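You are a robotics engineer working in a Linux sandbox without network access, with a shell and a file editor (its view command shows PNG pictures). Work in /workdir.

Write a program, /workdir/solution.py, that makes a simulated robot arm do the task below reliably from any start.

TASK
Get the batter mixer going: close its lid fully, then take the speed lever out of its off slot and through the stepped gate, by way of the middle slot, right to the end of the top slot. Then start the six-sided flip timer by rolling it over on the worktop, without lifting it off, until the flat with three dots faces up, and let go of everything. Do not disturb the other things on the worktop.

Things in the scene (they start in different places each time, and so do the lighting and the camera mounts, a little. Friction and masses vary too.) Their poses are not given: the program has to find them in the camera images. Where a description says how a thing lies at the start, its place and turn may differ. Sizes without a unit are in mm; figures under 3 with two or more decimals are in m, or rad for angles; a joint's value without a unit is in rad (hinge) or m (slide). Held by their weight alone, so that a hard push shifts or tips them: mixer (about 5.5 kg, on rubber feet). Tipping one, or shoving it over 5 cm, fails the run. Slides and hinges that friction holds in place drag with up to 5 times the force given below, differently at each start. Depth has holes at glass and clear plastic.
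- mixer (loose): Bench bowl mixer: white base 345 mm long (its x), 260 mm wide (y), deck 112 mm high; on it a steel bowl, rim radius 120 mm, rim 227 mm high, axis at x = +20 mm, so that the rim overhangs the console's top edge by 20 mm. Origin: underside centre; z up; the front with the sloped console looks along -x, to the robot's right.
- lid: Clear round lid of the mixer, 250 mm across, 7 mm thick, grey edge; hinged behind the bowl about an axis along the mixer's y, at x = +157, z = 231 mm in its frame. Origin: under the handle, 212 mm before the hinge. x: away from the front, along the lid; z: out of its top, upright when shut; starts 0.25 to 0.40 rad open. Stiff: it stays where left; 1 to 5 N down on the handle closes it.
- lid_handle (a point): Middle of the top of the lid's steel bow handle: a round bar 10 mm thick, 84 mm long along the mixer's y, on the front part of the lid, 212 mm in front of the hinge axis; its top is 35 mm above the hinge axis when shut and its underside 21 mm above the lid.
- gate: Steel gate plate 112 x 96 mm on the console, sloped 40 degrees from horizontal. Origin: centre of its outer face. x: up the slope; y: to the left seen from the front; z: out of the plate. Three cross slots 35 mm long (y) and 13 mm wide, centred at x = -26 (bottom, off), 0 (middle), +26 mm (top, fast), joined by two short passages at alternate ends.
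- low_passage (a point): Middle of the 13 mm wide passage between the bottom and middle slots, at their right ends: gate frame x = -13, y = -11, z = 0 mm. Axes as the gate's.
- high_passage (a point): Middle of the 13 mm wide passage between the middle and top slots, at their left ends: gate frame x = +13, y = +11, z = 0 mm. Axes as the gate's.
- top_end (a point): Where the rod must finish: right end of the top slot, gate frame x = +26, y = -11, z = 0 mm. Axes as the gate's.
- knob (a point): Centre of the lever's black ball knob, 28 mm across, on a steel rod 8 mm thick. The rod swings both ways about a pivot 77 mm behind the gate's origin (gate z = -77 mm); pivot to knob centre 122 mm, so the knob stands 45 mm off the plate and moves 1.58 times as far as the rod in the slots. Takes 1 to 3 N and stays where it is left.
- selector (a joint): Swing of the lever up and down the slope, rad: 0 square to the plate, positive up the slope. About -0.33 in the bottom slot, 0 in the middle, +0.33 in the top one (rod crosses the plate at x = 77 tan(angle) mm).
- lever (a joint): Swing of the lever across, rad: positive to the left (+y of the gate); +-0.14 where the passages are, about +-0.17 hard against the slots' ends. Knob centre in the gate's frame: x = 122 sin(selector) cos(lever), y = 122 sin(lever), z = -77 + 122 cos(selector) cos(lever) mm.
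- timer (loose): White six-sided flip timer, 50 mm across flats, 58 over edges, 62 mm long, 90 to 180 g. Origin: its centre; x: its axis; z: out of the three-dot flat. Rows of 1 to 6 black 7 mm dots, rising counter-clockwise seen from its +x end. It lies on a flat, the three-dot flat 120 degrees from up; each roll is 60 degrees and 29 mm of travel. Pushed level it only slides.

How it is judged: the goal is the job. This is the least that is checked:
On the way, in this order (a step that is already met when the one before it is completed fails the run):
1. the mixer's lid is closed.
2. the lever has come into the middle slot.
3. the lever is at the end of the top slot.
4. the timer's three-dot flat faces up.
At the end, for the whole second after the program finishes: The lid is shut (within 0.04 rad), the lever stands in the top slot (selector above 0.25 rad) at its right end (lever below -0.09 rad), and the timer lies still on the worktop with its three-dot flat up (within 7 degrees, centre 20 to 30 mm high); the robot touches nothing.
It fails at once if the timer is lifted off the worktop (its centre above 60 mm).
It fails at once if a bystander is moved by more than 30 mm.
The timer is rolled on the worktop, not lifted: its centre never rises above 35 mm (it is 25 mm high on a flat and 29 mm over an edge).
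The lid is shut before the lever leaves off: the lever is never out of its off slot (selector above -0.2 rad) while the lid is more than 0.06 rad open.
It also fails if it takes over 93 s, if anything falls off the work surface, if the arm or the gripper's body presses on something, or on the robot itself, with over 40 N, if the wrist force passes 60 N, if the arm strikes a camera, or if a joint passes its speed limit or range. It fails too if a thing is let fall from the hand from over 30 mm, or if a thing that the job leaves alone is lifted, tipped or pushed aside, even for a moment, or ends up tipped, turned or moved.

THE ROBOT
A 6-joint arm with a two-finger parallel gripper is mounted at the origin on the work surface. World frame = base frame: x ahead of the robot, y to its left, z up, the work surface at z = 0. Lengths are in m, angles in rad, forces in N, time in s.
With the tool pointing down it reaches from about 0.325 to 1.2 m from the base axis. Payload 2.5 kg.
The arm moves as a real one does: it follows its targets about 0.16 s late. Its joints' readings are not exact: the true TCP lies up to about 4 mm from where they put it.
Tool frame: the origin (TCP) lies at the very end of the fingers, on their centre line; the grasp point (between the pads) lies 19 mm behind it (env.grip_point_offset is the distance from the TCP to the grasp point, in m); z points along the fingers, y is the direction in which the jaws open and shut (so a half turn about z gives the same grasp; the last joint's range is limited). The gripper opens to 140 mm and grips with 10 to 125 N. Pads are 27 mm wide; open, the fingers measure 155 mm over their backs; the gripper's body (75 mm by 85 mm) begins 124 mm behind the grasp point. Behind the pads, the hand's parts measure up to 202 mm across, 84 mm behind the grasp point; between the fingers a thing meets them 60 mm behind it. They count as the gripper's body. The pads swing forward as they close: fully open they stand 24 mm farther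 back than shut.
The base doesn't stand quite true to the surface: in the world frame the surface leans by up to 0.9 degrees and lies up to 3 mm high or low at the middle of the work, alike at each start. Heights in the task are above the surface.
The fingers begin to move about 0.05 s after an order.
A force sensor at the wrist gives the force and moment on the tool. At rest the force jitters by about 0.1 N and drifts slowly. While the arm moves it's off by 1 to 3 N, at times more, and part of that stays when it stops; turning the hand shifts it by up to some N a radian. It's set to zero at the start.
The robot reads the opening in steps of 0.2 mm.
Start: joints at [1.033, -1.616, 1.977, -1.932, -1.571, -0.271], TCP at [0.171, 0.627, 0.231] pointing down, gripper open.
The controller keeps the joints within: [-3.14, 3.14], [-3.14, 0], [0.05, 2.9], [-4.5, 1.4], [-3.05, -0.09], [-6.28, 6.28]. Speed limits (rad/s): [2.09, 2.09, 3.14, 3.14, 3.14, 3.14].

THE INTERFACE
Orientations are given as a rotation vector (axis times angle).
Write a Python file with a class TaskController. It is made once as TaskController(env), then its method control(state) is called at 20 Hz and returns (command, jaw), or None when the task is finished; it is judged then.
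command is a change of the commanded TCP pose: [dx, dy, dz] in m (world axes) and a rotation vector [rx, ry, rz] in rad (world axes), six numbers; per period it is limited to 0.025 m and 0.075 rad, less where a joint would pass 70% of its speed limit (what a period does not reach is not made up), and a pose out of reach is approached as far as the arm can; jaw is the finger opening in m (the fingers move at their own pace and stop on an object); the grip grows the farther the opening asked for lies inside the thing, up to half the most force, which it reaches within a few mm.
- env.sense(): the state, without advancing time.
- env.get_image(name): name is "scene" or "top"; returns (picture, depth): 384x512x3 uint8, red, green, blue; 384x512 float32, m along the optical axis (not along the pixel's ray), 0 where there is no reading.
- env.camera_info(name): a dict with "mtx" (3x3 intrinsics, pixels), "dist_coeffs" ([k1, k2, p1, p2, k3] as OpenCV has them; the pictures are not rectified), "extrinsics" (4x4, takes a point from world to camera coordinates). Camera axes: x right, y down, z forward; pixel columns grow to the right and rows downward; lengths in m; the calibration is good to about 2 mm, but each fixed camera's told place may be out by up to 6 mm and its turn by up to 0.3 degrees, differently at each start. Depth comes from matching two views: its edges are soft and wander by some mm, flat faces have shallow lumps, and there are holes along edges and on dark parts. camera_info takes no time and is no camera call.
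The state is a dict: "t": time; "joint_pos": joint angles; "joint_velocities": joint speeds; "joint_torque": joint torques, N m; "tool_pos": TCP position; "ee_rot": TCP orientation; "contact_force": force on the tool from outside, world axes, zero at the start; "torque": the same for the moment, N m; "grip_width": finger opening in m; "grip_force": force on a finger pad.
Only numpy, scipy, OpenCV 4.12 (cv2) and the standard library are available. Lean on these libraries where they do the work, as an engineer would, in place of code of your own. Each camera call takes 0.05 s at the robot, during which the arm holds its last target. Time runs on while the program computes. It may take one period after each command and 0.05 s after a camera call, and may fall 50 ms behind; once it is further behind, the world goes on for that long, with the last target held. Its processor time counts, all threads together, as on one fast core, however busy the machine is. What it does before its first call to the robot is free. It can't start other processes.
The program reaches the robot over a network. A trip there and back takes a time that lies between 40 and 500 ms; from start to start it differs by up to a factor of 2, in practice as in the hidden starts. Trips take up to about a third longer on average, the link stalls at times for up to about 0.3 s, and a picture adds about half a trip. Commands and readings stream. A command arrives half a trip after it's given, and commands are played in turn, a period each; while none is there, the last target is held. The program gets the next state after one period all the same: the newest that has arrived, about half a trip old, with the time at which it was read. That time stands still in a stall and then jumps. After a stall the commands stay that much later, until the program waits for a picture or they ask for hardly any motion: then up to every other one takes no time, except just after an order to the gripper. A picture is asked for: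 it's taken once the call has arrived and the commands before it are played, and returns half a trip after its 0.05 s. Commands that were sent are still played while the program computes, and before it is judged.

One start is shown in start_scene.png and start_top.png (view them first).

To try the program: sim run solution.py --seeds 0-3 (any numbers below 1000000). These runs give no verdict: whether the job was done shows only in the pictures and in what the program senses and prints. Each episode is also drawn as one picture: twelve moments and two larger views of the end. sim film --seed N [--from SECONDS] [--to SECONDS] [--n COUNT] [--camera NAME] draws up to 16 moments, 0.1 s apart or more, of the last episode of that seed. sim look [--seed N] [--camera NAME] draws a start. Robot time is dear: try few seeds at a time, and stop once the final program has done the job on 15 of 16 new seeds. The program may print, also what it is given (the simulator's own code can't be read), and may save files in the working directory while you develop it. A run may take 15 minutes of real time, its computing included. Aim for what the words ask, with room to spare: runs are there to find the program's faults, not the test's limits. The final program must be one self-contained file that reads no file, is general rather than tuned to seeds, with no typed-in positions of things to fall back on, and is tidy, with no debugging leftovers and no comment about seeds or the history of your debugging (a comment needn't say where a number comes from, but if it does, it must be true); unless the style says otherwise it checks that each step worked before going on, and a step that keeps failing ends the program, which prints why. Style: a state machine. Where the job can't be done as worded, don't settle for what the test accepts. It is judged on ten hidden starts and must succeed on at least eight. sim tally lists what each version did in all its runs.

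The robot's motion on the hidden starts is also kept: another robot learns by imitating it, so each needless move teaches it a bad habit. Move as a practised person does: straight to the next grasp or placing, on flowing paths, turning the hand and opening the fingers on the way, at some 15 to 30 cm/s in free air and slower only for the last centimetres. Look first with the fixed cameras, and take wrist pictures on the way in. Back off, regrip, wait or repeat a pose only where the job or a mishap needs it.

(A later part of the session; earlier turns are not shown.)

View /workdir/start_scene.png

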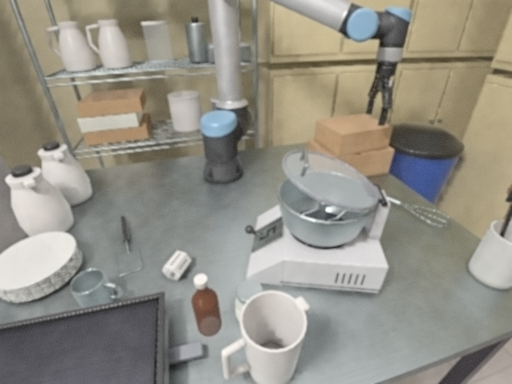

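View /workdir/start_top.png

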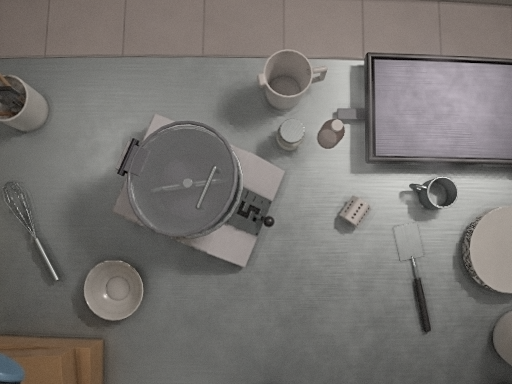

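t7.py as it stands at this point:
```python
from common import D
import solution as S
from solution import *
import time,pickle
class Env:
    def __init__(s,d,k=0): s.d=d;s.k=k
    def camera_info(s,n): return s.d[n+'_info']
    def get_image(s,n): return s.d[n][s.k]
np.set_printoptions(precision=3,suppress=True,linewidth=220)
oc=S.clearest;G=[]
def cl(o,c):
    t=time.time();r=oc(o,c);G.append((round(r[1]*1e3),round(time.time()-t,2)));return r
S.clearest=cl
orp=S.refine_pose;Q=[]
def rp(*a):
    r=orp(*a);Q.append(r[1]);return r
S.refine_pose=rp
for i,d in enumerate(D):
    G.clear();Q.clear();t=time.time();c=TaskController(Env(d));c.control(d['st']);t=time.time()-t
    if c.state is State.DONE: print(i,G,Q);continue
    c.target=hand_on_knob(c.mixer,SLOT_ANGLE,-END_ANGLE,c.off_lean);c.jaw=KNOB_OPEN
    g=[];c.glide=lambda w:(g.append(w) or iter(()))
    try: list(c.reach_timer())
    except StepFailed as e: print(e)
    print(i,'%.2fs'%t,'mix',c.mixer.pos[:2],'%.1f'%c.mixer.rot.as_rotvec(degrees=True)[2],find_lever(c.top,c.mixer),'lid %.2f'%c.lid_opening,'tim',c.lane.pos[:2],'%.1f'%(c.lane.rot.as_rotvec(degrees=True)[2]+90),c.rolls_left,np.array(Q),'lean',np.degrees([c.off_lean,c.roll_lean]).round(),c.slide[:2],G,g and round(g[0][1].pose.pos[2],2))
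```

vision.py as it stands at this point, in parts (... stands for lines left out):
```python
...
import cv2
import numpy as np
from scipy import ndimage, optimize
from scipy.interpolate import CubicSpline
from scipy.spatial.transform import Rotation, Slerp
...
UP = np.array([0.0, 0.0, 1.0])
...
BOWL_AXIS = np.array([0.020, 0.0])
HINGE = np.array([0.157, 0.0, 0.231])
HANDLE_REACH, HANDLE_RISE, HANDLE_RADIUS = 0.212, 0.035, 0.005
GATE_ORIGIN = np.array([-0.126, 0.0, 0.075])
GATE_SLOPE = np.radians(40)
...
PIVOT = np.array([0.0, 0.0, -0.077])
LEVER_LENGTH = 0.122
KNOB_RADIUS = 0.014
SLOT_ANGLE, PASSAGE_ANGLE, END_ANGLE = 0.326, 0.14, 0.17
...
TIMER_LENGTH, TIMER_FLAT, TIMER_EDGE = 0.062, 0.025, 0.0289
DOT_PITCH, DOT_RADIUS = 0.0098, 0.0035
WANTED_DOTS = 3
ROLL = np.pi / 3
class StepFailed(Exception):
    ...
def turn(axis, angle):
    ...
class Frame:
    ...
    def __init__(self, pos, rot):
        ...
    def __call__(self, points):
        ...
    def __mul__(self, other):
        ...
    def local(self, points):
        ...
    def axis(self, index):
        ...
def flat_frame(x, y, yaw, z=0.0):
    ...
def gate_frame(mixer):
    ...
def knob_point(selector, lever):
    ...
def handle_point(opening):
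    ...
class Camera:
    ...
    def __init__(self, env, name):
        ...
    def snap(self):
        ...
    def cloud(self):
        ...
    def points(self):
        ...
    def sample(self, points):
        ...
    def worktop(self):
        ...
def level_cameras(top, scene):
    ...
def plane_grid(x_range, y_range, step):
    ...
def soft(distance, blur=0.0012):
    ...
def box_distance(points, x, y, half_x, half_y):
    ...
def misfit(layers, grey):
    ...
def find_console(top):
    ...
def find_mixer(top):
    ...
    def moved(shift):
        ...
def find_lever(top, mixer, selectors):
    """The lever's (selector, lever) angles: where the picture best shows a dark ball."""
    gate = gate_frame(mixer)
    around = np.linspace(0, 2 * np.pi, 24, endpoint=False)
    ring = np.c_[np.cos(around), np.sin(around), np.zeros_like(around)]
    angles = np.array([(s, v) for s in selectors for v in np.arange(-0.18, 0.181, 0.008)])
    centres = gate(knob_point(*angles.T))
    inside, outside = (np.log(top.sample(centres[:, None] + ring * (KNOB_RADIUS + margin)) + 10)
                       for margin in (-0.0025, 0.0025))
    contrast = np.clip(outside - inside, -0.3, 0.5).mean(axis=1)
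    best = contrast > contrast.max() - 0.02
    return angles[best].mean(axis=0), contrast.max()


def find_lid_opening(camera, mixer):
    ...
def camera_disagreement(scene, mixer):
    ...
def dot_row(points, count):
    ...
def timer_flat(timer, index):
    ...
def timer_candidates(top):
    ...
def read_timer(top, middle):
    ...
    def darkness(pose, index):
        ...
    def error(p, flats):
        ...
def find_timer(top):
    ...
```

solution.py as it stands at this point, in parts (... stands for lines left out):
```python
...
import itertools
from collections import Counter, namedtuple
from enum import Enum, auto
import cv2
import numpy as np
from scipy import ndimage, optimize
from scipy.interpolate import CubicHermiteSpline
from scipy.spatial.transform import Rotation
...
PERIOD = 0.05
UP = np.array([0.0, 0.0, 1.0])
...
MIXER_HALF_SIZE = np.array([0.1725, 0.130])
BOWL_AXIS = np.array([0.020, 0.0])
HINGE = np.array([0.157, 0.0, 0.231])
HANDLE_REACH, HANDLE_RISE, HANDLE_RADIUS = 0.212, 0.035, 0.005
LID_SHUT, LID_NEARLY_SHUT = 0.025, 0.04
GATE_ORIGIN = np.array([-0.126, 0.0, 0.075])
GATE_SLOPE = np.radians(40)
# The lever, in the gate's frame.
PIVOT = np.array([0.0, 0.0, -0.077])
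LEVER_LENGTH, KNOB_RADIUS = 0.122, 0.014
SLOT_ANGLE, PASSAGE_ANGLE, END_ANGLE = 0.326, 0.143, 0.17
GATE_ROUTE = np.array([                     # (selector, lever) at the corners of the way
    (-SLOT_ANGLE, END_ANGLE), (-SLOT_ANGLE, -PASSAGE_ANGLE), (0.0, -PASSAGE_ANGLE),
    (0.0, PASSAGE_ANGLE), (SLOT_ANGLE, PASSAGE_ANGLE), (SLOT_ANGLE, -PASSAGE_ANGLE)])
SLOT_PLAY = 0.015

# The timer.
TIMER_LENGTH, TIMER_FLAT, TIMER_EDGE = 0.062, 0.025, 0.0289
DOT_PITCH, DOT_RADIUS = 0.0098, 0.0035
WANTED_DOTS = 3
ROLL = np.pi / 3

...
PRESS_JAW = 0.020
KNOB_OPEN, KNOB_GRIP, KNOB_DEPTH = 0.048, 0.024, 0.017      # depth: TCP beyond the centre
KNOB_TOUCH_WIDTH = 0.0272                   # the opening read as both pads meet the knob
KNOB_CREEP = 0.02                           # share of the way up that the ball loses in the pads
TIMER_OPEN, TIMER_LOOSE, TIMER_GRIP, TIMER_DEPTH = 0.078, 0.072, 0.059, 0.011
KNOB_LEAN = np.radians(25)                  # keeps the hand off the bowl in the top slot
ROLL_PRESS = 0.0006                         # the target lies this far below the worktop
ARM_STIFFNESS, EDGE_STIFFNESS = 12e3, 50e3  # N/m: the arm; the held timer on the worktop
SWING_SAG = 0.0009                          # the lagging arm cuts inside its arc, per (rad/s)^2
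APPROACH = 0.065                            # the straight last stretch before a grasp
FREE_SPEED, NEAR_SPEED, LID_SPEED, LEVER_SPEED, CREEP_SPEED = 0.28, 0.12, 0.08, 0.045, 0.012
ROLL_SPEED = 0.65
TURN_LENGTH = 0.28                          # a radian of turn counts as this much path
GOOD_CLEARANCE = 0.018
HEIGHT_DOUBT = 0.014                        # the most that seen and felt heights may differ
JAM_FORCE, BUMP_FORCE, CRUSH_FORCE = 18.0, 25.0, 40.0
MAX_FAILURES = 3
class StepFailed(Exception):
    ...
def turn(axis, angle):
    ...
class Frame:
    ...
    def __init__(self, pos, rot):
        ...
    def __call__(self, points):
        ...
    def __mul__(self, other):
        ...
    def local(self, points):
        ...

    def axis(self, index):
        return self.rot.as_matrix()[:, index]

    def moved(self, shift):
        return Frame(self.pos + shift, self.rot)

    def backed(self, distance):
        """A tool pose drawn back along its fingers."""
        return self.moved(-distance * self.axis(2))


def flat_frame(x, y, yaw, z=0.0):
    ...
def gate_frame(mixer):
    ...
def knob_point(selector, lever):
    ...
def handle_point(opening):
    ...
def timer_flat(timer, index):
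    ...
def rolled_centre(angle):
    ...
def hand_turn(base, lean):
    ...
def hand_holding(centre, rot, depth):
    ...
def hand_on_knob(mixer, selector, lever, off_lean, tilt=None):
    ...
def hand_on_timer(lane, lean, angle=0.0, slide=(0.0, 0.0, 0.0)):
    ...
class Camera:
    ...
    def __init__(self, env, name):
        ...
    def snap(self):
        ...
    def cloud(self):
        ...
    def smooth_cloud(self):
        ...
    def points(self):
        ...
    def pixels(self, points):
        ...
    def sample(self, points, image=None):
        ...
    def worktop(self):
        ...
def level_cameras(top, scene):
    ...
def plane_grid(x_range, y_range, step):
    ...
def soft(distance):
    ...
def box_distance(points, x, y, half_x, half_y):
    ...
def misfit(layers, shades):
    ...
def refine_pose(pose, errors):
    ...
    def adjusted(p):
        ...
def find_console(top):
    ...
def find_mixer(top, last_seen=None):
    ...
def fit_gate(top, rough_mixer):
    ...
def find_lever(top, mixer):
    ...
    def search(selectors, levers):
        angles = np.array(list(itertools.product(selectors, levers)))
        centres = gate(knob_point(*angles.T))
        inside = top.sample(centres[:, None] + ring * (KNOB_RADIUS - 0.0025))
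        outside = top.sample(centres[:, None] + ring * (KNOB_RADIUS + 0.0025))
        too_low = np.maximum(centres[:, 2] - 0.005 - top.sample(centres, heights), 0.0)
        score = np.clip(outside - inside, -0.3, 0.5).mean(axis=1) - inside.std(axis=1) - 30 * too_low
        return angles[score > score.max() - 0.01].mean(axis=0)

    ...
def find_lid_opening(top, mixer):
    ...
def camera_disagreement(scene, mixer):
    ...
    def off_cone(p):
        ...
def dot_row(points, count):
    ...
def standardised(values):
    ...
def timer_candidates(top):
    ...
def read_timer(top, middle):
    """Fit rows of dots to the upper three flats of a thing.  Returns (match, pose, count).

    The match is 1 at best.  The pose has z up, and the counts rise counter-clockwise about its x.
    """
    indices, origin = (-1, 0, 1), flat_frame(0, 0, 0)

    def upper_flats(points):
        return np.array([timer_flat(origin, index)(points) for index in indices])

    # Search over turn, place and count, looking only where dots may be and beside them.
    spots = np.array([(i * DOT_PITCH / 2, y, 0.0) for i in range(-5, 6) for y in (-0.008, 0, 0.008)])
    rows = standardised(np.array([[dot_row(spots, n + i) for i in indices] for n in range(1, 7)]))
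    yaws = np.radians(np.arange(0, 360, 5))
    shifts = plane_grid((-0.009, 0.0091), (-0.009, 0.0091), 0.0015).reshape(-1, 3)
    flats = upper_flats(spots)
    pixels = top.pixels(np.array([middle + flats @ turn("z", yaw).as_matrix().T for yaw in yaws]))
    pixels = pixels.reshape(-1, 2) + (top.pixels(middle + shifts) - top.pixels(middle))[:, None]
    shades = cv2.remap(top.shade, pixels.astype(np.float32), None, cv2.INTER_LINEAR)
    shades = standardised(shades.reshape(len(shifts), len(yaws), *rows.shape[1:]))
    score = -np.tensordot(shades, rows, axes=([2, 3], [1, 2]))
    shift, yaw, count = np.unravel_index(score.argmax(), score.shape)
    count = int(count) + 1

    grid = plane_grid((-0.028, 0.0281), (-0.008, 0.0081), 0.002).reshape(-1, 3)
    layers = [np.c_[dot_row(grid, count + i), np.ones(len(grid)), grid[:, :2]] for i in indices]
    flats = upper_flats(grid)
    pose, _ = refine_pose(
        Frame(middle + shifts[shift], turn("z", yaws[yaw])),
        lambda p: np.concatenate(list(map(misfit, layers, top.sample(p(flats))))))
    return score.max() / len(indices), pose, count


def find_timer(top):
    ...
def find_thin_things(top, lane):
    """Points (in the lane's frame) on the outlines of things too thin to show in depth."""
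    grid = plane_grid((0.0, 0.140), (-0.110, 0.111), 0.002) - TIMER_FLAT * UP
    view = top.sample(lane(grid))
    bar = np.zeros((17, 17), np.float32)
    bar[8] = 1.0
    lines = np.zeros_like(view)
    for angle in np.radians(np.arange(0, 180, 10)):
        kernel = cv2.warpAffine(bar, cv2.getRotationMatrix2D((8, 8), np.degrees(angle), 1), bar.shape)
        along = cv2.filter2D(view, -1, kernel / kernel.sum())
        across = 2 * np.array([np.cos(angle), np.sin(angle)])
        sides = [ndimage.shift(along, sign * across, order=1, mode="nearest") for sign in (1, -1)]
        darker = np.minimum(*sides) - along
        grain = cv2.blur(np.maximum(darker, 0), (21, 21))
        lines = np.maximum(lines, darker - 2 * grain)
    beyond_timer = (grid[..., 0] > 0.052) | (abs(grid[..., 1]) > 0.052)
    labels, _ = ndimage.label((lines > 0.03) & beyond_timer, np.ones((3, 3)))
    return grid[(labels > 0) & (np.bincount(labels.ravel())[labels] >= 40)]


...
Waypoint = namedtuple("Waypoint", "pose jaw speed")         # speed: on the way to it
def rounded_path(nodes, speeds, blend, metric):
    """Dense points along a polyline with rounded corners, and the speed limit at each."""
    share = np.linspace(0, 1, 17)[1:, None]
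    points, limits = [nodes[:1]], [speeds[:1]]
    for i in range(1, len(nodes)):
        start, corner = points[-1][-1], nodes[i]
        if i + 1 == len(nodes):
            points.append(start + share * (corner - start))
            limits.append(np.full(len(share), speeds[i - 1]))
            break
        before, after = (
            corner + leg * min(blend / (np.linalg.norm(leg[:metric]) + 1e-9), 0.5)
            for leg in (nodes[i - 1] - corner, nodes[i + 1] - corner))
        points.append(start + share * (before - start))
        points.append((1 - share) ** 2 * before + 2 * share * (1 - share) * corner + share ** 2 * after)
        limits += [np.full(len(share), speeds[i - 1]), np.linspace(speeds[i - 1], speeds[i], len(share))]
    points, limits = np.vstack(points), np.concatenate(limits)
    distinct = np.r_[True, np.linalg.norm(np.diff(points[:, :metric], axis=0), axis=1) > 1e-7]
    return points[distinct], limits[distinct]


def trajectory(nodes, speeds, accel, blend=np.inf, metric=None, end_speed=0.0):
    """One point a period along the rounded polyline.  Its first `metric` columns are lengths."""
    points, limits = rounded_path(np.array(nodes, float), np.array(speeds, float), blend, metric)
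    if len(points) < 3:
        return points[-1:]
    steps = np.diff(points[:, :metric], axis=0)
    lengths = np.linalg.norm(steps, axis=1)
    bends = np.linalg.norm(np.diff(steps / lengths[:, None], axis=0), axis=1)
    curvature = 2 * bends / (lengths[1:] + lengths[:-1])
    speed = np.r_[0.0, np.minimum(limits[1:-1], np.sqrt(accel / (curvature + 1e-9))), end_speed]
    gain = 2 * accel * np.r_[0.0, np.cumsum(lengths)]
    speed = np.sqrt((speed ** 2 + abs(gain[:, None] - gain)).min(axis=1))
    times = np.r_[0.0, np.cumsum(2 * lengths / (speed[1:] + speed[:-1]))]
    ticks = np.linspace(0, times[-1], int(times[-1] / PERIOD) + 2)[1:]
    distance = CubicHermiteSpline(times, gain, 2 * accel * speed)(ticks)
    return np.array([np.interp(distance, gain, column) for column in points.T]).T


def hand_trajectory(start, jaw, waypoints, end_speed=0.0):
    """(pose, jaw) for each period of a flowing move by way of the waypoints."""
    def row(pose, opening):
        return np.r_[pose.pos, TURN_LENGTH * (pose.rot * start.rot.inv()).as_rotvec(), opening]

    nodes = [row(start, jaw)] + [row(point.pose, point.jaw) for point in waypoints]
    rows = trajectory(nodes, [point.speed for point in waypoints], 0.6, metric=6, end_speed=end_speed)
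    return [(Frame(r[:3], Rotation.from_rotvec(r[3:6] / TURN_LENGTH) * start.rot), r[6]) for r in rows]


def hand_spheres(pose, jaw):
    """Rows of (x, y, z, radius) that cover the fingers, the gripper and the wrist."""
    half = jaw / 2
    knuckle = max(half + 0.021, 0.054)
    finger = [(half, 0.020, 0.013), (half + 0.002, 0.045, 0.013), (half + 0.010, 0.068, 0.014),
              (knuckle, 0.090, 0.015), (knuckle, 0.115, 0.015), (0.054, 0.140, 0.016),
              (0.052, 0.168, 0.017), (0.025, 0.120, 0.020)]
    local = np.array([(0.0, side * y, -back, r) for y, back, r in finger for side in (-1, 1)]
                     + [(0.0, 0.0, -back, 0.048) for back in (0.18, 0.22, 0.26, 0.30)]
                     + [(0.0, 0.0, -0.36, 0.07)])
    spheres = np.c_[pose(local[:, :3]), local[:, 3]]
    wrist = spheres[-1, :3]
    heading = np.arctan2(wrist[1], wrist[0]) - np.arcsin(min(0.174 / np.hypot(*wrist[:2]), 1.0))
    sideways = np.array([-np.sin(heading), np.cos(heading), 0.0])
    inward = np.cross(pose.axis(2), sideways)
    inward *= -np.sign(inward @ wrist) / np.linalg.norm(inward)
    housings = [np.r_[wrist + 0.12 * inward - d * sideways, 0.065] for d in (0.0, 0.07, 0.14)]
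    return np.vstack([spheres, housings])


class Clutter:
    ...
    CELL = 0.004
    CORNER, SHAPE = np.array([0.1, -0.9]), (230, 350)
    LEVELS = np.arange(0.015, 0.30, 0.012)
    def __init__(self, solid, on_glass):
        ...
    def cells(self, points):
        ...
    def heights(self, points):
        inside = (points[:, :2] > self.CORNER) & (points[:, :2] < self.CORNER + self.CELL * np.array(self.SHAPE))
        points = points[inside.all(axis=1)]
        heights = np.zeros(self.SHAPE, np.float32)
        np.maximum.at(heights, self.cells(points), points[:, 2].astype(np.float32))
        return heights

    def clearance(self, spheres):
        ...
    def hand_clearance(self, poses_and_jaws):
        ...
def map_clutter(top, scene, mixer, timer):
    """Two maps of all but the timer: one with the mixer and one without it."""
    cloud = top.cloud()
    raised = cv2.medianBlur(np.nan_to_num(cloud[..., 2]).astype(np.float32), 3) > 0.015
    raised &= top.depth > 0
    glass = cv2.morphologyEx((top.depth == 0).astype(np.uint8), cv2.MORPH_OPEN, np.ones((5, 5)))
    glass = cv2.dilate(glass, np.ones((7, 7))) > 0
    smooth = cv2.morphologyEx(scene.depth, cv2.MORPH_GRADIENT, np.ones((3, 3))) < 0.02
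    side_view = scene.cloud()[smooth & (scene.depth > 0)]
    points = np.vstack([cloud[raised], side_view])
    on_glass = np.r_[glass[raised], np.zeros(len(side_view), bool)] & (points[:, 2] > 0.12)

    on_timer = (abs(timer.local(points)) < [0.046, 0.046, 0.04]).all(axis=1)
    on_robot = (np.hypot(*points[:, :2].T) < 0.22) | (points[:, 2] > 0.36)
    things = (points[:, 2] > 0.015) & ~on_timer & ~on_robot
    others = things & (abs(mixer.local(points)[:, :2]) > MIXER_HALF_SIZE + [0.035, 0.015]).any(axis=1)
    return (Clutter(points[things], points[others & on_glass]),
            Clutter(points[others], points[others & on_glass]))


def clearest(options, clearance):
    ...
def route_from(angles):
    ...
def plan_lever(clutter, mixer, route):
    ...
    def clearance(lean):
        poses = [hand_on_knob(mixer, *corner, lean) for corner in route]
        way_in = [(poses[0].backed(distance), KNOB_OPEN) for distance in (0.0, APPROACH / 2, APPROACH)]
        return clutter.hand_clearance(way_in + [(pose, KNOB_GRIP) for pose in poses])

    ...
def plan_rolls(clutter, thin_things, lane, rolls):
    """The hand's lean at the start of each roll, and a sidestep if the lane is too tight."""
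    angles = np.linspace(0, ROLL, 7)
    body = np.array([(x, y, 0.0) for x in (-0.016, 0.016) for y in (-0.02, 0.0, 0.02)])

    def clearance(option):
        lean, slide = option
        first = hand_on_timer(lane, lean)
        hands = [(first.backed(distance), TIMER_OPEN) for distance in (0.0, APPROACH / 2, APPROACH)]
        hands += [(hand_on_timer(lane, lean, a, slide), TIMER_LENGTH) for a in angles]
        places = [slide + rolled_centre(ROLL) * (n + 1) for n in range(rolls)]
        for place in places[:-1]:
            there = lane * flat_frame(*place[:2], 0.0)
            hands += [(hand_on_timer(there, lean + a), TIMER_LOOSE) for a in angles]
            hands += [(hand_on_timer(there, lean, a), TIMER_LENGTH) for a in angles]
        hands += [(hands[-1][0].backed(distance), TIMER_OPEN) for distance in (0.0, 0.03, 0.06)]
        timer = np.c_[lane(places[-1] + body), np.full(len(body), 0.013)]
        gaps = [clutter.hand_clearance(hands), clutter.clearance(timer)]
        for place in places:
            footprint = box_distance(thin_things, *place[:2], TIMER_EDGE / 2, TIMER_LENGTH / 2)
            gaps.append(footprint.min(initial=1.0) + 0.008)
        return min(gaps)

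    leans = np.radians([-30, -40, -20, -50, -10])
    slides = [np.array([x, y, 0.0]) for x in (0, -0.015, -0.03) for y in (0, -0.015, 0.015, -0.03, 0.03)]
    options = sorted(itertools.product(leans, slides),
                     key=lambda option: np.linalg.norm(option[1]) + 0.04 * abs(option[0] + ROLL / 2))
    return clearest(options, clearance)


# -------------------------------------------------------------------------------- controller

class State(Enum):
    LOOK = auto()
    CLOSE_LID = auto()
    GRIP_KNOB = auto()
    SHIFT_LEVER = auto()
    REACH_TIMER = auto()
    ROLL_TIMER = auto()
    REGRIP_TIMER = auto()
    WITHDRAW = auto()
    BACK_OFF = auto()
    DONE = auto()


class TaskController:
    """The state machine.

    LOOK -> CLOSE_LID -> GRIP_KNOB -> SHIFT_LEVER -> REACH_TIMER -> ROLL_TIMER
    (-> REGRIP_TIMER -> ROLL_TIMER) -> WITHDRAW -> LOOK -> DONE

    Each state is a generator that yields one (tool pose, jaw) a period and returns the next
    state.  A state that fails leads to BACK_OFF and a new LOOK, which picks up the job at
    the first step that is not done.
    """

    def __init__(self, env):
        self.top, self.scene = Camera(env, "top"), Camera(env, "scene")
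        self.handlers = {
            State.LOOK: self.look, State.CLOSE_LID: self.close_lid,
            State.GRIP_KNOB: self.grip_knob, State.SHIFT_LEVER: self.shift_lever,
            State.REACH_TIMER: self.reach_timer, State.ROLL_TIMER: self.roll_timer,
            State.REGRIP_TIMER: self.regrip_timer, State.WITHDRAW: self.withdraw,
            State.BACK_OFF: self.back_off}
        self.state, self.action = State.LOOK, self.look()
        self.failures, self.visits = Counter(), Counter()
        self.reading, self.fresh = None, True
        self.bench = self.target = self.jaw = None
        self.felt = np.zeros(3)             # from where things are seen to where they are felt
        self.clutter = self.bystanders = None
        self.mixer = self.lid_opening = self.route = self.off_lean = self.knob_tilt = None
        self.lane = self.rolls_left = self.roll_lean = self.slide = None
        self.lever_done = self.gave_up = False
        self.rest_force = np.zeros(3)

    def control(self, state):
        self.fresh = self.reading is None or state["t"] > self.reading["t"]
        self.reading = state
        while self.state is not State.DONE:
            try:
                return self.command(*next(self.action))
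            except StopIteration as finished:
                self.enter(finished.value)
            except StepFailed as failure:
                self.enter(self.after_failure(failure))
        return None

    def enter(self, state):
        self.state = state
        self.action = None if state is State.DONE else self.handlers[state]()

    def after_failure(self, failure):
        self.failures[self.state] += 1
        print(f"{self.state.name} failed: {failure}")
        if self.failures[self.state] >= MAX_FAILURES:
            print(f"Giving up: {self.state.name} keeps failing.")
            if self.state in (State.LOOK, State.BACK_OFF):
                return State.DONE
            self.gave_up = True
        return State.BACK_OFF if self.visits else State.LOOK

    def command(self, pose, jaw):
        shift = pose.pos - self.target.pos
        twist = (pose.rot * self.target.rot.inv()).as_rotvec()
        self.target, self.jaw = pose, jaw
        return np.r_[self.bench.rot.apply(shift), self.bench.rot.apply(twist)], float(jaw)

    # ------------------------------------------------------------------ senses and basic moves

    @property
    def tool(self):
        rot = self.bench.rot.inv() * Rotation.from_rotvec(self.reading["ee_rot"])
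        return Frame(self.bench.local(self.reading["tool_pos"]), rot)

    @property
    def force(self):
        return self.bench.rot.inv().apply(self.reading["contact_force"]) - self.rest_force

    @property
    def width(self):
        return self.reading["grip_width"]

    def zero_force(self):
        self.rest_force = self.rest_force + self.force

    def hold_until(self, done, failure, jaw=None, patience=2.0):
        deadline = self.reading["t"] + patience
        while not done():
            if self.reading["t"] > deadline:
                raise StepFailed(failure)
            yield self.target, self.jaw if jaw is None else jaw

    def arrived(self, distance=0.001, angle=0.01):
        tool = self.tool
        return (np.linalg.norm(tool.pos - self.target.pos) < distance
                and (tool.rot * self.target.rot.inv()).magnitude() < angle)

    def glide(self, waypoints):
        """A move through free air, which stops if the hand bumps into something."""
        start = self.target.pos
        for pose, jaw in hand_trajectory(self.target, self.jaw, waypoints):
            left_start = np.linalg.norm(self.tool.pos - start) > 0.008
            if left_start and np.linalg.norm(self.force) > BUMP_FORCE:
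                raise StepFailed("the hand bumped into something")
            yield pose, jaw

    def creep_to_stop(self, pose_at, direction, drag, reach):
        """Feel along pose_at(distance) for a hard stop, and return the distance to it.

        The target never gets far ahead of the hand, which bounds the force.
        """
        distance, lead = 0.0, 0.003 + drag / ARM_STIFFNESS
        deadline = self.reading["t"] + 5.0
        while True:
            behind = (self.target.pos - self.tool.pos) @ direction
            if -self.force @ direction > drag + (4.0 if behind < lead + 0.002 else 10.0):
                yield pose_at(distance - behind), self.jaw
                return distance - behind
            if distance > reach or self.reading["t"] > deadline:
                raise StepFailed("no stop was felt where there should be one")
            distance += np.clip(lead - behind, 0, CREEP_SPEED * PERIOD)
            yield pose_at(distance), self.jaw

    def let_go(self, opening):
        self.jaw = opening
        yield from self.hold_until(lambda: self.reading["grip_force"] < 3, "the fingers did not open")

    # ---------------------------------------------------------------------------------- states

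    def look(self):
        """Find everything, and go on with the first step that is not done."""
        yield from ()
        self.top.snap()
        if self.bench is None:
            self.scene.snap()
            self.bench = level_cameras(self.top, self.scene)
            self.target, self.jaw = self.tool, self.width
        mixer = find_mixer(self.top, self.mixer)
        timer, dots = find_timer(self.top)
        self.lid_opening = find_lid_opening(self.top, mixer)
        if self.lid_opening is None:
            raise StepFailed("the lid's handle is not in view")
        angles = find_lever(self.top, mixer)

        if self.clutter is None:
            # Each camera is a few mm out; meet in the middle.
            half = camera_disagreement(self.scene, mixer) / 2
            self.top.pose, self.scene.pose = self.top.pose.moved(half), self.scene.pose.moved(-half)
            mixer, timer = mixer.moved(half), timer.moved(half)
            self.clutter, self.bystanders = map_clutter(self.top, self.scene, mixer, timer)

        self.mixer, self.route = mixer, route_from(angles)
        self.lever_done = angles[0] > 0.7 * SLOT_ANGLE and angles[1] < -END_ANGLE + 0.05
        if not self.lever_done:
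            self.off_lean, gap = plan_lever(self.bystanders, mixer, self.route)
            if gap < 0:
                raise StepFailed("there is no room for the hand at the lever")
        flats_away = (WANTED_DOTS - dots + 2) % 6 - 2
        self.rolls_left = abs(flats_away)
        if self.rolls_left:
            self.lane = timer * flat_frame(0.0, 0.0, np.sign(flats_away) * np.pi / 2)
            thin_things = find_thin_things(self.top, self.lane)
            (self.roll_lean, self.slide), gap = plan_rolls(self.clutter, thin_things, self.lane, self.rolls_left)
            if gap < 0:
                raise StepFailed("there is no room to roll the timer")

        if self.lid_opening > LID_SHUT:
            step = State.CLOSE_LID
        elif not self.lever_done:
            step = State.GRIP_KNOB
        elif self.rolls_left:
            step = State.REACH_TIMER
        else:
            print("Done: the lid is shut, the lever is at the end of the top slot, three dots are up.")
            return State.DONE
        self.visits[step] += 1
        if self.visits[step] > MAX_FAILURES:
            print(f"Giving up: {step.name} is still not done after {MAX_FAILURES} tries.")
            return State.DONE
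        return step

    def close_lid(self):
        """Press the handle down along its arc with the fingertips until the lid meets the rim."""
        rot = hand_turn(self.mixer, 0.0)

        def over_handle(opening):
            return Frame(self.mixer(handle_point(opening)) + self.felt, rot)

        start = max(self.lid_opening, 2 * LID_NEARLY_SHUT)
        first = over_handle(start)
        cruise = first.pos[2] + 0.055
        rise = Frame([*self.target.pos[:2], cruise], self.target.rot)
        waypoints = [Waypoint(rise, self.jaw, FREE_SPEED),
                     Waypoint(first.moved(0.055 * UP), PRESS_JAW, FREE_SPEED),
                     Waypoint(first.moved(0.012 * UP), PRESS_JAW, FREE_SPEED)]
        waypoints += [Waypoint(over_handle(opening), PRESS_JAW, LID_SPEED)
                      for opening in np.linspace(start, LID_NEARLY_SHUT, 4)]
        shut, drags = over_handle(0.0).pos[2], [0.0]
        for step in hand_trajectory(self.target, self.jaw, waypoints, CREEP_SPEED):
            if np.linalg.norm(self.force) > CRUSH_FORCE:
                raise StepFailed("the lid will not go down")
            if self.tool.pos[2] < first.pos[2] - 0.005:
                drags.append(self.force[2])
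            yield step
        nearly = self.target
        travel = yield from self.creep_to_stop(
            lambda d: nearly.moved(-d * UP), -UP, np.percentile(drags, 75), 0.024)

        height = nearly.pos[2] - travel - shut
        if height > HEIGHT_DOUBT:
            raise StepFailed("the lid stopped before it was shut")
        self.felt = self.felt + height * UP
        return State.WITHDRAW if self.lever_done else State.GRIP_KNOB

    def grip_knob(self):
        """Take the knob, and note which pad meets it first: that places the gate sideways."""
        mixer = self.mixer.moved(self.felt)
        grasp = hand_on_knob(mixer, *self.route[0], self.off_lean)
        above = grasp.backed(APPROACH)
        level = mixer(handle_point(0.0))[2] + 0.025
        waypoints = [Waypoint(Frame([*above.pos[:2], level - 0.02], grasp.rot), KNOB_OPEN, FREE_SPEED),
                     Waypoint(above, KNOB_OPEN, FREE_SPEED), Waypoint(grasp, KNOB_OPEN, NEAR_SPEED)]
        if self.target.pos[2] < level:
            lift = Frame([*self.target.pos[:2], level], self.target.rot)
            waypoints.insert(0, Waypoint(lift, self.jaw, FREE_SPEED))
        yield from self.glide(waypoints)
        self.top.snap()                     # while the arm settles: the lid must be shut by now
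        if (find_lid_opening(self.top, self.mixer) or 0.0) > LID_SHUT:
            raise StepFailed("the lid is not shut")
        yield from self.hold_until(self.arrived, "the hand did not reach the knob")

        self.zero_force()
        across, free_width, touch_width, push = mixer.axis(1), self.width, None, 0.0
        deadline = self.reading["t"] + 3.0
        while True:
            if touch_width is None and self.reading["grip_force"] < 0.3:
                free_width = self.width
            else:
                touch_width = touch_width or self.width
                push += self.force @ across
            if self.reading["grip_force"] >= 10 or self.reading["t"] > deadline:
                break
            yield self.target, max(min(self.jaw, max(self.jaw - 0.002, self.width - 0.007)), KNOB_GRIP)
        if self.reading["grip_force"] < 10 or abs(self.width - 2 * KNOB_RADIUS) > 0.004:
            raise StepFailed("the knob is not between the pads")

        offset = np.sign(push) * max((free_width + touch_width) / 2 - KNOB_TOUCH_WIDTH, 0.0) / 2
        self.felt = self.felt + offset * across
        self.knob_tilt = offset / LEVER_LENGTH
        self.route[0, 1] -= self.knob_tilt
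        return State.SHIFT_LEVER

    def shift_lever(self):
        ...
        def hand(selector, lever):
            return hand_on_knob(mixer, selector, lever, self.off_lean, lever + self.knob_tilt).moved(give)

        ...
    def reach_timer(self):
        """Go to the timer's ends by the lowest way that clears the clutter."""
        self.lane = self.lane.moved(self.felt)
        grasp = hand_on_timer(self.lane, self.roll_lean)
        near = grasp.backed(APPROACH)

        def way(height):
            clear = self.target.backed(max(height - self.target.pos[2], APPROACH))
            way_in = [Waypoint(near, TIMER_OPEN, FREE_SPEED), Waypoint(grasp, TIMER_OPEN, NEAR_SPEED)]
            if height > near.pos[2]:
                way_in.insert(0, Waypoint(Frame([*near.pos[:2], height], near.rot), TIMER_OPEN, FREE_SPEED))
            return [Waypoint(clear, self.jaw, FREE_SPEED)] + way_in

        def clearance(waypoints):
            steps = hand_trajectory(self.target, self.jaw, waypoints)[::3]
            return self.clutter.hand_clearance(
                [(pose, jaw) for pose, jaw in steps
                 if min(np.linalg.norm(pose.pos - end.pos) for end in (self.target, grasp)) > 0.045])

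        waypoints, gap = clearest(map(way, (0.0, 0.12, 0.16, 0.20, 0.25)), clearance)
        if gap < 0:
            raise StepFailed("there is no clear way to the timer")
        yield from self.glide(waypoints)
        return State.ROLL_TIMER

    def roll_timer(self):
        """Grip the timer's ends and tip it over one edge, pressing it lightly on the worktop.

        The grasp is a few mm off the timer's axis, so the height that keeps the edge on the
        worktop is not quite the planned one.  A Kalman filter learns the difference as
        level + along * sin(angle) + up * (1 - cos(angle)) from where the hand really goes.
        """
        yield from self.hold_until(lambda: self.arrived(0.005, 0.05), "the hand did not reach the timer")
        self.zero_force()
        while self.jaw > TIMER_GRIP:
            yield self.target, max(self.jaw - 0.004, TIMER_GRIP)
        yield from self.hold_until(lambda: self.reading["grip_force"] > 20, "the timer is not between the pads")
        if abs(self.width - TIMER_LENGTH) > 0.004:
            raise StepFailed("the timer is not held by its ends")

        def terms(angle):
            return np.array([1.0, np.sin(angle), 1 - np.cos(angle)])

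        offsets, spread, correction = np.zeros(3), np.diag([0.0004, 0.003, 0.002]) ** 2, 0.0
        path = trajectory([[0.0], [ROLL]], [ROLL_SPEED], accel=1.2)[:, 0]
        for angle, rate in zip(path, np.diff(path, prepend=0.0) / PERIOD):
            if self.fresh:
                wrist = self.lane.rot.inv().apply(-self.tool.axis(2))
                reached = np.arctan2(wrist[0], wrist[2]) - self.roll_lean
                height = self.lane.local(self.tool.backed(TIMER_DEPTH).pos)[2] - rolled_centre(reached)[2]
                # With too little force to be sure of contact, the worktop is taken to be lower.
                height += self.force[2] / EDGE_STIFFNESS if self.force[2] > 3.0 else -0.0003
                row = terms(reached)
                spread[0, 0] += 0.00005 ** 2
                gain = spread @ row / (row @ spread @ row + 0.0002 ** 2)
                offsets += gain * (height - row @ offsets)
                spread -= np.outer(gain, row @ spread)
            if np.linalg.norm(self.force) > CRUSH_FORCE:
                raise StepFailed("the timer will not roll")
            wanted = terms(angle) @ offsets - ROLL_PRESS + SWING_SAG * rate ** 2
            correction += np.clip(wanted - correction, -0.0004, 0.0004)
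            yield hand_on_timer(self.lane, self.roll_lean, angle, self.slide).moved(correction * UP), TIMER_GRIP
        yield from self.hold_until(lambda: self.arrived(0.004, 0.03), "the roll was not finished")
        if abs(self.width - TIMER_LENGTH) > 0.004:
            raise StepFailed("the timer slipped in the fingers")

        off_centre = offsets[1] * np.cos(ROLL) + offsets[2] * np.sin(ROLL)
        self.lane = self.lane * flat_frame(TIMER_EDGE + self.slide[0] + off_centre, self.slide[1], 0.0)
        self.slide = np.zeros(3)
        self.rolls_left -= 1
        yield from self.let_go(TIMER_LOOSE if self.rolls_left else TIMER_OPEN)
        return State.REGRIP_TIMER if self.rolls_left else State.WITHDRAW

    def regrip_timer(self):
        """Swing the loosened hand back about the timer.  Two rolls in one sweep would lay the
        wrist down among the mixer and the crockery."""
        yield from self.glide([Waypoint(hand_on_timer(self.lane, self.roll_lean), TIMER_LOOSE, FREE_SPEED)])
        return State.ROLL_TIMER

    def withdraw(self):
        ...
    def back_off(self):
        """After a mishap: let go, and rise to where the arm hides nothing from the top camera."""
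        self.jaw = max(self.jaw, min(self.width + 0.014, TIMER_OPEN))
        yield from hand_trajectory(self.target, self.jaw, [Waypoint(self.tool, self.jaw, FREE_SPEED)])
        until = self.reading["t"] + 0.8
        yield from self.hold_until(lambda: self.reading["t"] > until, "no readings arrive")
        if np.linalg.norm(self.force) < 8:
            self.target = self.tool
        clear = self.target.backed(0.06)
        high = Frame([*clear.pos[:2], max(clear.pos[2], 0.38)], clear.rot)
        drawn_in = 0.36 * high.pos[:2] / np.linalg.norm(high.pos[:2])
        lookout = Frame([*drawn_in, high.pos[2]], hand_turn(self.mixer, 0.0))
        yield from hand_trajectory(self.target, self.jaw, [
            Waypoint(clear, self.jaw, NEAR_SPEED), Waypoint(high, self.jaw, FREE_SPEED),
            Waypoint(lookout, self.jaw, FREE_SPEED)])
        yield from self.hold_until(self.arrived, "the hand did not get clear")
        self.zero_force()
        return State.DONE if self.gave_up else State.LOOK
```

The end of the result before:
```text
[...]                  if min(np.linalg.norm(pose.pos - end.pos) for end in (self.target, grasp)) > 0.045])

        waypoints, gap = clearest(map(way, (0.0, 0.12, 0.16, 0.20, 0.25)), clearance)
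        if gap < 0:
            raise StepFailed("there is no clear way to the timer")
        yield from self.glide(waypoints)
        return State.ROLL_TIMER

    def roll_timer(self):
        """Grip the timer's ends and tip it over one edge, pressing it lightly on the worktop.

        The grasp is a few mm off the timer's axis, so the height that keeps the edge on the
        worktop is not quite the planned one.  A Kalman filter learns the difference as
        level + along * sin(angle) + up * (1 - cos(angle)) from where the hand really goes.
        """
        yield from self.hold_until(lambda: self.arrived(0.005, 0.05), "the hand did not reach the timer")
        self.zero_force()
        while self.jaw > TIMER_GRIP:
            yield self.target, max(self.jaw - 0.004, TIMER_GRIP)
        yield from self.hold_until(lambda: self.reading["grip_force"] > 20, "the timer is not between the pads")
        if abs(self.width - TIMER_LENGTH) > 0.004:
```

```bash
cd /workdir; python3 t7.py | sed 's/ [0-9.]*s mix//; s/, [0-9.]*)/)/g' > before.txt; python3 - <<'E'
s=open('solution.py').read()
def rep(a,b):
    global s
    assert s.count(a)==1,(s.count(a),a)
    s=s.replace(a,b)
rep("SLOT_PLAY = 0.015\n","SLOT_PLAY = 0.015                           # how far the selector may be off a slot's middle\n")
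rep('''    half = jaw / 2
    knuckle = max(half + 0.021, 0.054)
''','''    half = jaw / 2
    knuckle = max(half + 0.021, 0.054)
    # Each finger as (distance from the centre line, distance behind the TCP, radius).
''')
rep('''    wrist = spheres[-1, :3]
''','''    # The other two wrist housings lie inward of the last one, and across the arm's plane.
    wrist = spheres[-1, :3]
''')
rep('''    gain = 2 * accel * np.r_[0.0, np.cumsum(lengths)]
    speed = np.sqrt((speed ** 2 + abs(gain[:, None] - gain)).min(axis=1))
''','''    along = np.r_[0.0, np.cumsum(lengths)]
    speed = np.sqrt((speed ** 2 + 2 * accel * abs(along[:, None] - along)).min(axis=1))
''')
rep('''CubicHermiteSpline(times, gain, 2 * accel * speed)(ticks)
    return np.array([np.interp(distance, gain, column)''','''CubicHermiteSpline(times, along, speed)(ticks)
    return np.array([np.interp(distance, along, column)''')
rep('''        points.append((1 - share) ** 2 * before + 2 * share * (1 - share) * corner + share ** 2 * after)
        limits += [np.full(len(share), speeds[i - 1]), np.linspace(speeds[i - 1], speeds[i], len(share))]
''','''        points.append(corner + (1 - share) ** 2 * (before - corner) + share ** 2 * (after - corner))
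        limits.append(np.full(len(share), speeds[i - 1]))
        limits.append(np.linspace(speeds[i - 1], speeds[i], len(share)))
''')
rep('''        kernel = cv2.warpAffine(bar, cv2.getRotationMatrix2D((8, 8), np.degrees(angle), 1), bar.shape)
''','''        turned = cv2.getRotationMatrix2D((8, 8), np.degrees(angle), 1)
        kernel = cv2.warpAffine(bar, turned, bar.shape)
''')
rep('''    rows = trajectory(nodes, [point.speed for point in waypoints], 0.6, metric=6, end_speed=end_speed)
    return [(Frame(r[:3], Rotation.from_rotvec(r[3:6] / TURN_LENGTH) * start.rot), r[6]) for r in rows]
''','''    speeds = [point.speed for point in waypoints]
    return [(Frame(r[:3], Rotation.from_rotvec(r[3:6] / TURN_LENGTH) * start.rot), r[6])
            for r in trajectory(nodes, speeds, accel=0.6, metric=6, end_speed=end_speed)]
''')
rep('''        inside = (points[:, :2] > self.CORNER) & (points[:, :2] < self.CORNER + self.CELL * np.array(self.SHAPE))
        points = points[inside.all(axis=1)]
''','''        places = (points[:, :2] - self.CORNER) / self.CELL
        points = points[((places > 0) & (places < self.SHAPE)).all(axis=1)]
''')
rep('''    others = things & (abs(mixer.local(points)[:, :2]) > MIXER_HALF_SIZE + [0.035, 0.015]).any(axis=1)
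''','''    on_mixer = (abs(mixer.local(points)[:, :2]) < MIXER_HALF_SIZE + [0.035, 0.015]).all(axis=1)
    others = things & ~on_mixer
''')
rep('''        way_in = [(poses[0].backed(distance), KNOB_OPEN) for distance in (0.0, APPROACH / 2, APPROACH)]
''','''        way_in = [(poses[0].backed(distance), KNOB_OPEN) for distance in np.linspace(0, APPROACH, 3)]
'''.replace('distance','back'))
rep("[(first.backed(distance), TIMER_OPEN) for distance in (0.0, APPROACH / 2, APPROACH)]","[(first.backed(back), TIMER_OPEN) for back in np.linspace(0, APPROACH, 3)]")
rep("[(hands[-1][0].backed(distance), TIMER_OPEN) for distance in (0.0, 0.03, 0.06)]","[(hands[-1][0].backed(back), TIMER_OPEN) for back in (0.0, 0.03, 0.06)]")
rep('''    leans = np.radians([-30, -40, -20, -50, -10])
    slides = [np.array([x, y, 0.0]) for x in (0, -0.015, -0.03) for y in (0, -0.015, 0.015, -0.03, 0.03)]
    options = sorted(itertools.product(leans, slides),
                     key=lambda option: np.linalg.norm(option[1]) + 0.04 * abs(option[0] + ROLL / 2))
    return clearest(options, clearance)
''','''    def awkwardness(option):
        lean, slide = option
        return np.linalg.norm(slide) + 0.04 * abs(lean + ROLL / 2)

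    leans = np.radians([-30, -40, -20, -50, -10])
    slides = [0.015 * np.array([x, y, 0.0]) for x in (0, -1, -2) for y in (0, -1, 1, -2, 2)]
    return clearest(sorted(itertools.product(leans, slides), key=awkwardness), clearance)


class RollHeight:
    """How much higher than planned the hand must be to keep the timer's edge on the worktop.

    The grasp is a few mm off the timer's axis, so this changes as the timer tips.  A Kalman
    filter learns it as level + along * sin(angle) + up * (1 - cos(angle)).
    """

    def __init__(self):
        self.offsets = np.zeros(3)          # level, along, up
        self.spread = np.diag([0.0004, 0.003, 0.002]) ** 2

    @staticmethod
    def terms(angle):
        return np.array([1.0, np.sin(angle), 1 - np.cos(angle)])

    def at(self, angle):
        return self.terms(angle) @ self.offsets

    def learn(self, angle, height, pressing):
        # With too little force to be sure of contact, the worktop is taken to be lower.
        height += pressing / EDGE_STIFFNESS if pressing > 3.0 else -0.0003
        row = self.terms(angle)
        self.spread[0, 0] += 0.00005 ** 2
        gain = self.spread @ row / (row @ self.spread @ row + 0.0002 ** 2)
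        self.offsets += gain * (height - self.at(angle))
        self.spread -= np.outer(gain, row @ self.spread)

    def overrun(self):
        """How much farther than planned the timer's centre lies after the roll."""
        return self.offsets[1] * np.cos(ROLL) + self.offsets[2] * np.sin(ROLL)
''')
a=s.index('        """Grip the timer\'s ends and tip');b=s.index('        self.slide = np.zeros(3)\n')
s=s[:a]+'''        """Grip the timer's ends and tip it over one edge, pressing it lightly on the worktop."""
        yield from self.hold_until(lambda: self.arrived(0.005, 0.05), "the timer was not reached")
        self.zero_force()
        while self.jaw > TIMER_GRIP:
            yield self.target, max(self.jaw - 0.004, TIMER_GRIP)
        yield from self.hold_until(lambda: self.grip > 20, "the timer is not between the pads")
        if abs(self.width - TIMER_LENGTH) > 0.004:
            raise StepFailed("the timer is not held by its ends")

        height, correction = RollHeight(), 0.0
        path = trajectory([[0.0], [ROLL]], [ROLL_SPEED], accel=1.2)[:, 0]
        for angle, rate in zip(path, np.diff(path, prepend=0.0) / PERIOD):
            if self.fresh:
                wrist = self.lane.rot.inv().apply(-self.tool.axis(2))
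                reached = np.arctan2(wrist[0], wrist[2]) - self.roll_lean
                centre = self.lane.local(self.tool.backed(TIMER_DEPTH).pos)
                height.learn(reached, centre[2] - rolled_centre(reached)[2], self.force[2])
            if np.linalg.norm(self.force) > CRUSH_FORCE:
                raise StepFailed("the timer will not roll")
            wanted = height.at(angle) - ROLL_PRESS + SWING_SAG * rate ** 2
            correction += np.clip(wanted - correction, -0.0004, 0.0004)
            pose = hand_on_timer(self.lane, self.roll_lean, angle, self.slide)
            yield pose.moved(correction * UP), TIMER_GRIP
        yield from self.hold_until(lambda: self.arrived(0.004, 0.03), "the roll was not finished")
        if abs(self.width - TIMER_LENGTH) > 0.004:
            raise StepFailed("the timer slipped in the fingers")

        travel = self.slide + [TIMER_EDGE + height.overrun(), 0.0, 0.0]
        self.lane = Frame(self.lane(travel), self.lane.rot)
'''+s[b:]
rep('''    def zero_force(self):''','''    @property
    def grip(self):
        return self.reading["grip_force"]

    def zero_force(self):''')
s=s.replace('self.reading["grip_force"] ','self.grip ')
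rep('''    def hold_until(self, done, failure, jaw=None, patience=2.0):
        deadline = self.reading["t"] + patience''','''    def hold_until(self, done, failure):
        deadline = self.reading["t"] + 2.5''')
rep("yield self.target, self.jaw if jaw is None else jaw","yield self.target, self.jaw")
rep('''        self.mixer, self.route = mixer, route_from(angles)
        self.lever_done = angles[0] > 0.7 * SLOT_ANGLE and angles[1] < -END_ANGLE + 0.05
        if not self.lever_done:
            self.off_lean, gap = plan_lever(self.bystanders, mixer, self.route)
            if gap < 0:
                raise StepFailed("there is no room for the hand at the lever")
        flats_away = (WANTED_DOTS - dots + 2) % 6 - 2
        self.rolls_left = abs(flats_away)
        if self.rolls_left:
            self.lane = timer * flat_frame(0.0, 0.0, np.sign(flats_away) * np.pi / 2)
            thin_things = find_thin_things(self.top, self.lane)
            (self.roll_lean, self.slide), gap = plan_rolls(self.clutter, thin_things, self.lane, self.rolls_left)
            if gap < 0:
                raise StepFailed("there is no room to roll the timer")

''','''        self.mixer = mixer
        self.prepare_lever(angles)
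        self.prepare_rolls(timer, dots)
''')
rep('''    # ---------------------------------------------------------------------------------- states
''','''    # ----------------------------------------------------------------------------------- plans

    def prepare_lever(self, angles):
        self.lever_done = angles[0] > 0.7 * SLOT_ANGLE and angles[1] < -END_ANGLE + 0.05
        if not self.lever_done:
            self.route = route_from(angles)
            self.off_lean, gap = plan_lever(self.bystanders, self.mixer, self.route)
            if gap < 0:
                raise StepFailed("there is no room for the hand at the lever")

    def prepare_rolls(self, timer, dots):
        flats_away = (WANTED_DOTS - dots + 2) % 6 - 2
        self.rolls_left = abs(flats_away)
        if self.rolls_left:
            self.lane = timer * flat_frame(0.0, 0.0, np.sign(flats_away) * np.pi / 2)
            thin_things = find_thin_things(self.top, self.lane)
            option, gap = plan_rolls(self.clutter, thin_things, self.lane, self.rolls_left)
            self.roll_lean, self.slide = option
            if gap < 0:
                raise StepFailed("there is no room to roll the timer")

    # ---------------------------------------------------------------------------------- states
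''')
rep("        yield from ()\n","        yield from ()                       # this state gives no commands\n")
rep("Done: the lid is shut, the lever is at the end of the top slot, three dots are up.","Done: lid shut, lever at the end of the top slot, three dots up.")
rep('''        waypoints = [Waypoint(Frame([*above.pos[:2], level - 0.02], grasp.rot), KNOB_OPEN, FREE_SPEED),
                     Waypoint(above, KNOB_OPEN, FREE_SPEED), Waypoint(grasp, KNOB_OPEN, NEAR_SPEED)]
        if self.target.pos[2] < level:
            lift = Frame([*self.target.pos[:2], level], self.target.rot)
            waypoints.insert(0, Waypoint(lift, self.jaw, FREE_SPEED))
''','''        waypoints = [Waypoint(above.at_height(level - 0.02), KNOB_OPEN, FREE_SPEED),
                     Waypoint(above, KNOB_OPEN, FREE_SPEED),
                     Waypoint(grasp, KNOB_OPEN, NEAR_SPEED)]
        if self.target.pos[2] < level:
            waypoints.insert(0, Waypoint(self.target.at_height(level), self.jaw, FREE_SPEED))
''')
rep('''    def backed(self''','''    def at_height(self, z):
        return Frame([*self.pos[:2], z], self.rot)

    def backed(self''')
rep('''        cruise = first.pos[2] + 0.055
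        rise = Frame([*self.target.pos[:2], cruise], self.target.rot)
        waypoints = [Waypoint(rise, self.jaw, FREE_SPEED),
                     Waypoint(first.moved(0.055 * UP), PRESS_JAW''','''        cruise = first.pos[2] + 0.055
        waypoints = [Waypoint(self.target.at_height(cruise), self.jaw, FREE_SPEED),
                     Waypoint(first.at_height(cruise), PRESS_JAW''')
rep("Waypoint(Frame([*near.pos[:2], height], near.rot), TIMER_OPEN","Waypoint(near.at_height(height), TIMER_OPEN")
rep("way_in = [Waypoint(near, TIMER_OPEN, FREE_SPEED), Waypoint(grasp, TIMER_OPEN, NEAR_SPEED)]","way_in = [Waypoint(near, TIMER_OPEN, FREE_SPEED),\n                      Waypoint(grasp, TIMER_OPEN, NEAR_SPEED)]")
rep("Frame([*clear.pos[:2], max(clear.pos[2], 0.38)], clear.rot)","clear.at_height(max(clear.pos[2], 0.38))")
rep('''            yield self.target, max(min(self.jaw, max(self.jaw - 0.002, self.width - 0.007)), KNOB_GRIP)
''','''            # Never far ahead of the readings, so that a stall cannot hide the first touch.
            jaw = np.clip(self.width - 0.007, self.jaw - 0.002, self.jaw)
            yield self.target, max(jaw, KNOB_GRIP)
''')
rep('''            return hand_on_knob(mixer, selector, lever, self.off_lean, lever + self.knob_tilt).moved(give)
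''','''            tilt = lever + self.knob_tilt
            return hand_on_knob(mixer, selector, lever, self.off_lean, tilt).moved(give)
''')
rep('''        yield from self.glide([Waypoint(hand_on_timer(self.lane, self.roll_lean), TIMER_LOOSE, FREE_SPEED)])
''','''        grasp = hand_on_timer(self.lane, self.roll_lean)
        yield from self.glide([Waypoint(grasp, TIMER_LOOSE, FREE_SPEED)])
''')
rep('''        yield from hand_trajectory(self.target, self.jaw, [Waypoint(self.tool, self.jaw, FREE_SPEED)])
''','''        here = Waypoint(self.tool, self.jaw, FREE_SPEED)
        yield from hand_trajectory(self.target, self.jaw, [here])
''')
rep('''        if np.linalg.norm(self.force) < 8:
''','''        if np.linalg.norm(self.force) < 8:  # at rest and unloaded, the hand is at its true target
''')
rep('''        score = np.clip(outside - inside, -0.3, 0.5).mean(axis=1) - inside.std(axis=1) - 30 * too_low
''','''        contrast = np.clip(outside - inside, -0.3, 0.5).mean(axis=1)
        score = contrast - inside.std(axis=1) - 30 * too_low
''')
rep("[(i * DOT_PITCH / 2, y, 0.0) for i in range(-5, 6)","[(i * DOT_PITCH / 2, y, 0) for i in range(-5, 6)")
open('solution.py','w').write(s)
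E
python3 t7.py | sed 's/ [0-9.]*s mix//; s/, [0-9.]*)/)/g' > after.txt; diff before.txt after.txt && echo same; awk 'length>100{print FNR": "$0}' solution.py; sim run solution.py --seeds 200-203
```

```text
same
1040:                  if min(np.linalg.norm(pose.pos - end.pos) for end in (self.target, grasp)) > 0.045])
seed 200: ran (28.6 s, 0.28 s of it while the program computed)
  peaks (forces smoothed over 0.04 s; joint_speed as a share of its limit): {'wrist_N': 24.51, 'joint_speed': 0.38}
  printed:
    Done: lid shut, lever at the end of the top slot, three dots up.
seed 201: ran (27.62 s, 0.33 s of it while the program computed)
  peaks (forces smoothed over 0.04 s; joint_speed as a share of its limit): {'wrist_N': 25.13, 'joint_speed': 0.34}
  printed:
    Done: lid shut, lever at the end of the top slot, three dots up.
seed 202: ran (27.56 s, 0.29 s of it while the program computed)
  peaks (forces smoothed over 0.04 s; joint_speed as a share of its limit): {'wrist_N': 25.93, 'joint_speed': 0.36}
  printed:
    Done: lid shut, lever at the end of the top slot, three dots up.
seed 203: ran (27.61 s, 0.32 s of it while the program computed)
  peaks (forces smoothed over 0.04 s; joint_speed as a share of its limit): {'wrist_N': 25.06, 'joint_speed': 0.36}
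  printed:
    Done: lid shut, lever at the end of the top slot, three dots up.
seed 200 drawn, picture: /workdir/pics/film_37_200.png
seed 201 drawn, picture: /workdir/pics/film_37_201.png
seed 202 drawn, picture: /workdir/pics/film_37_202.png
seed 203 drawn, picture: /workdir/pics/film_37_203.png
4 run
```

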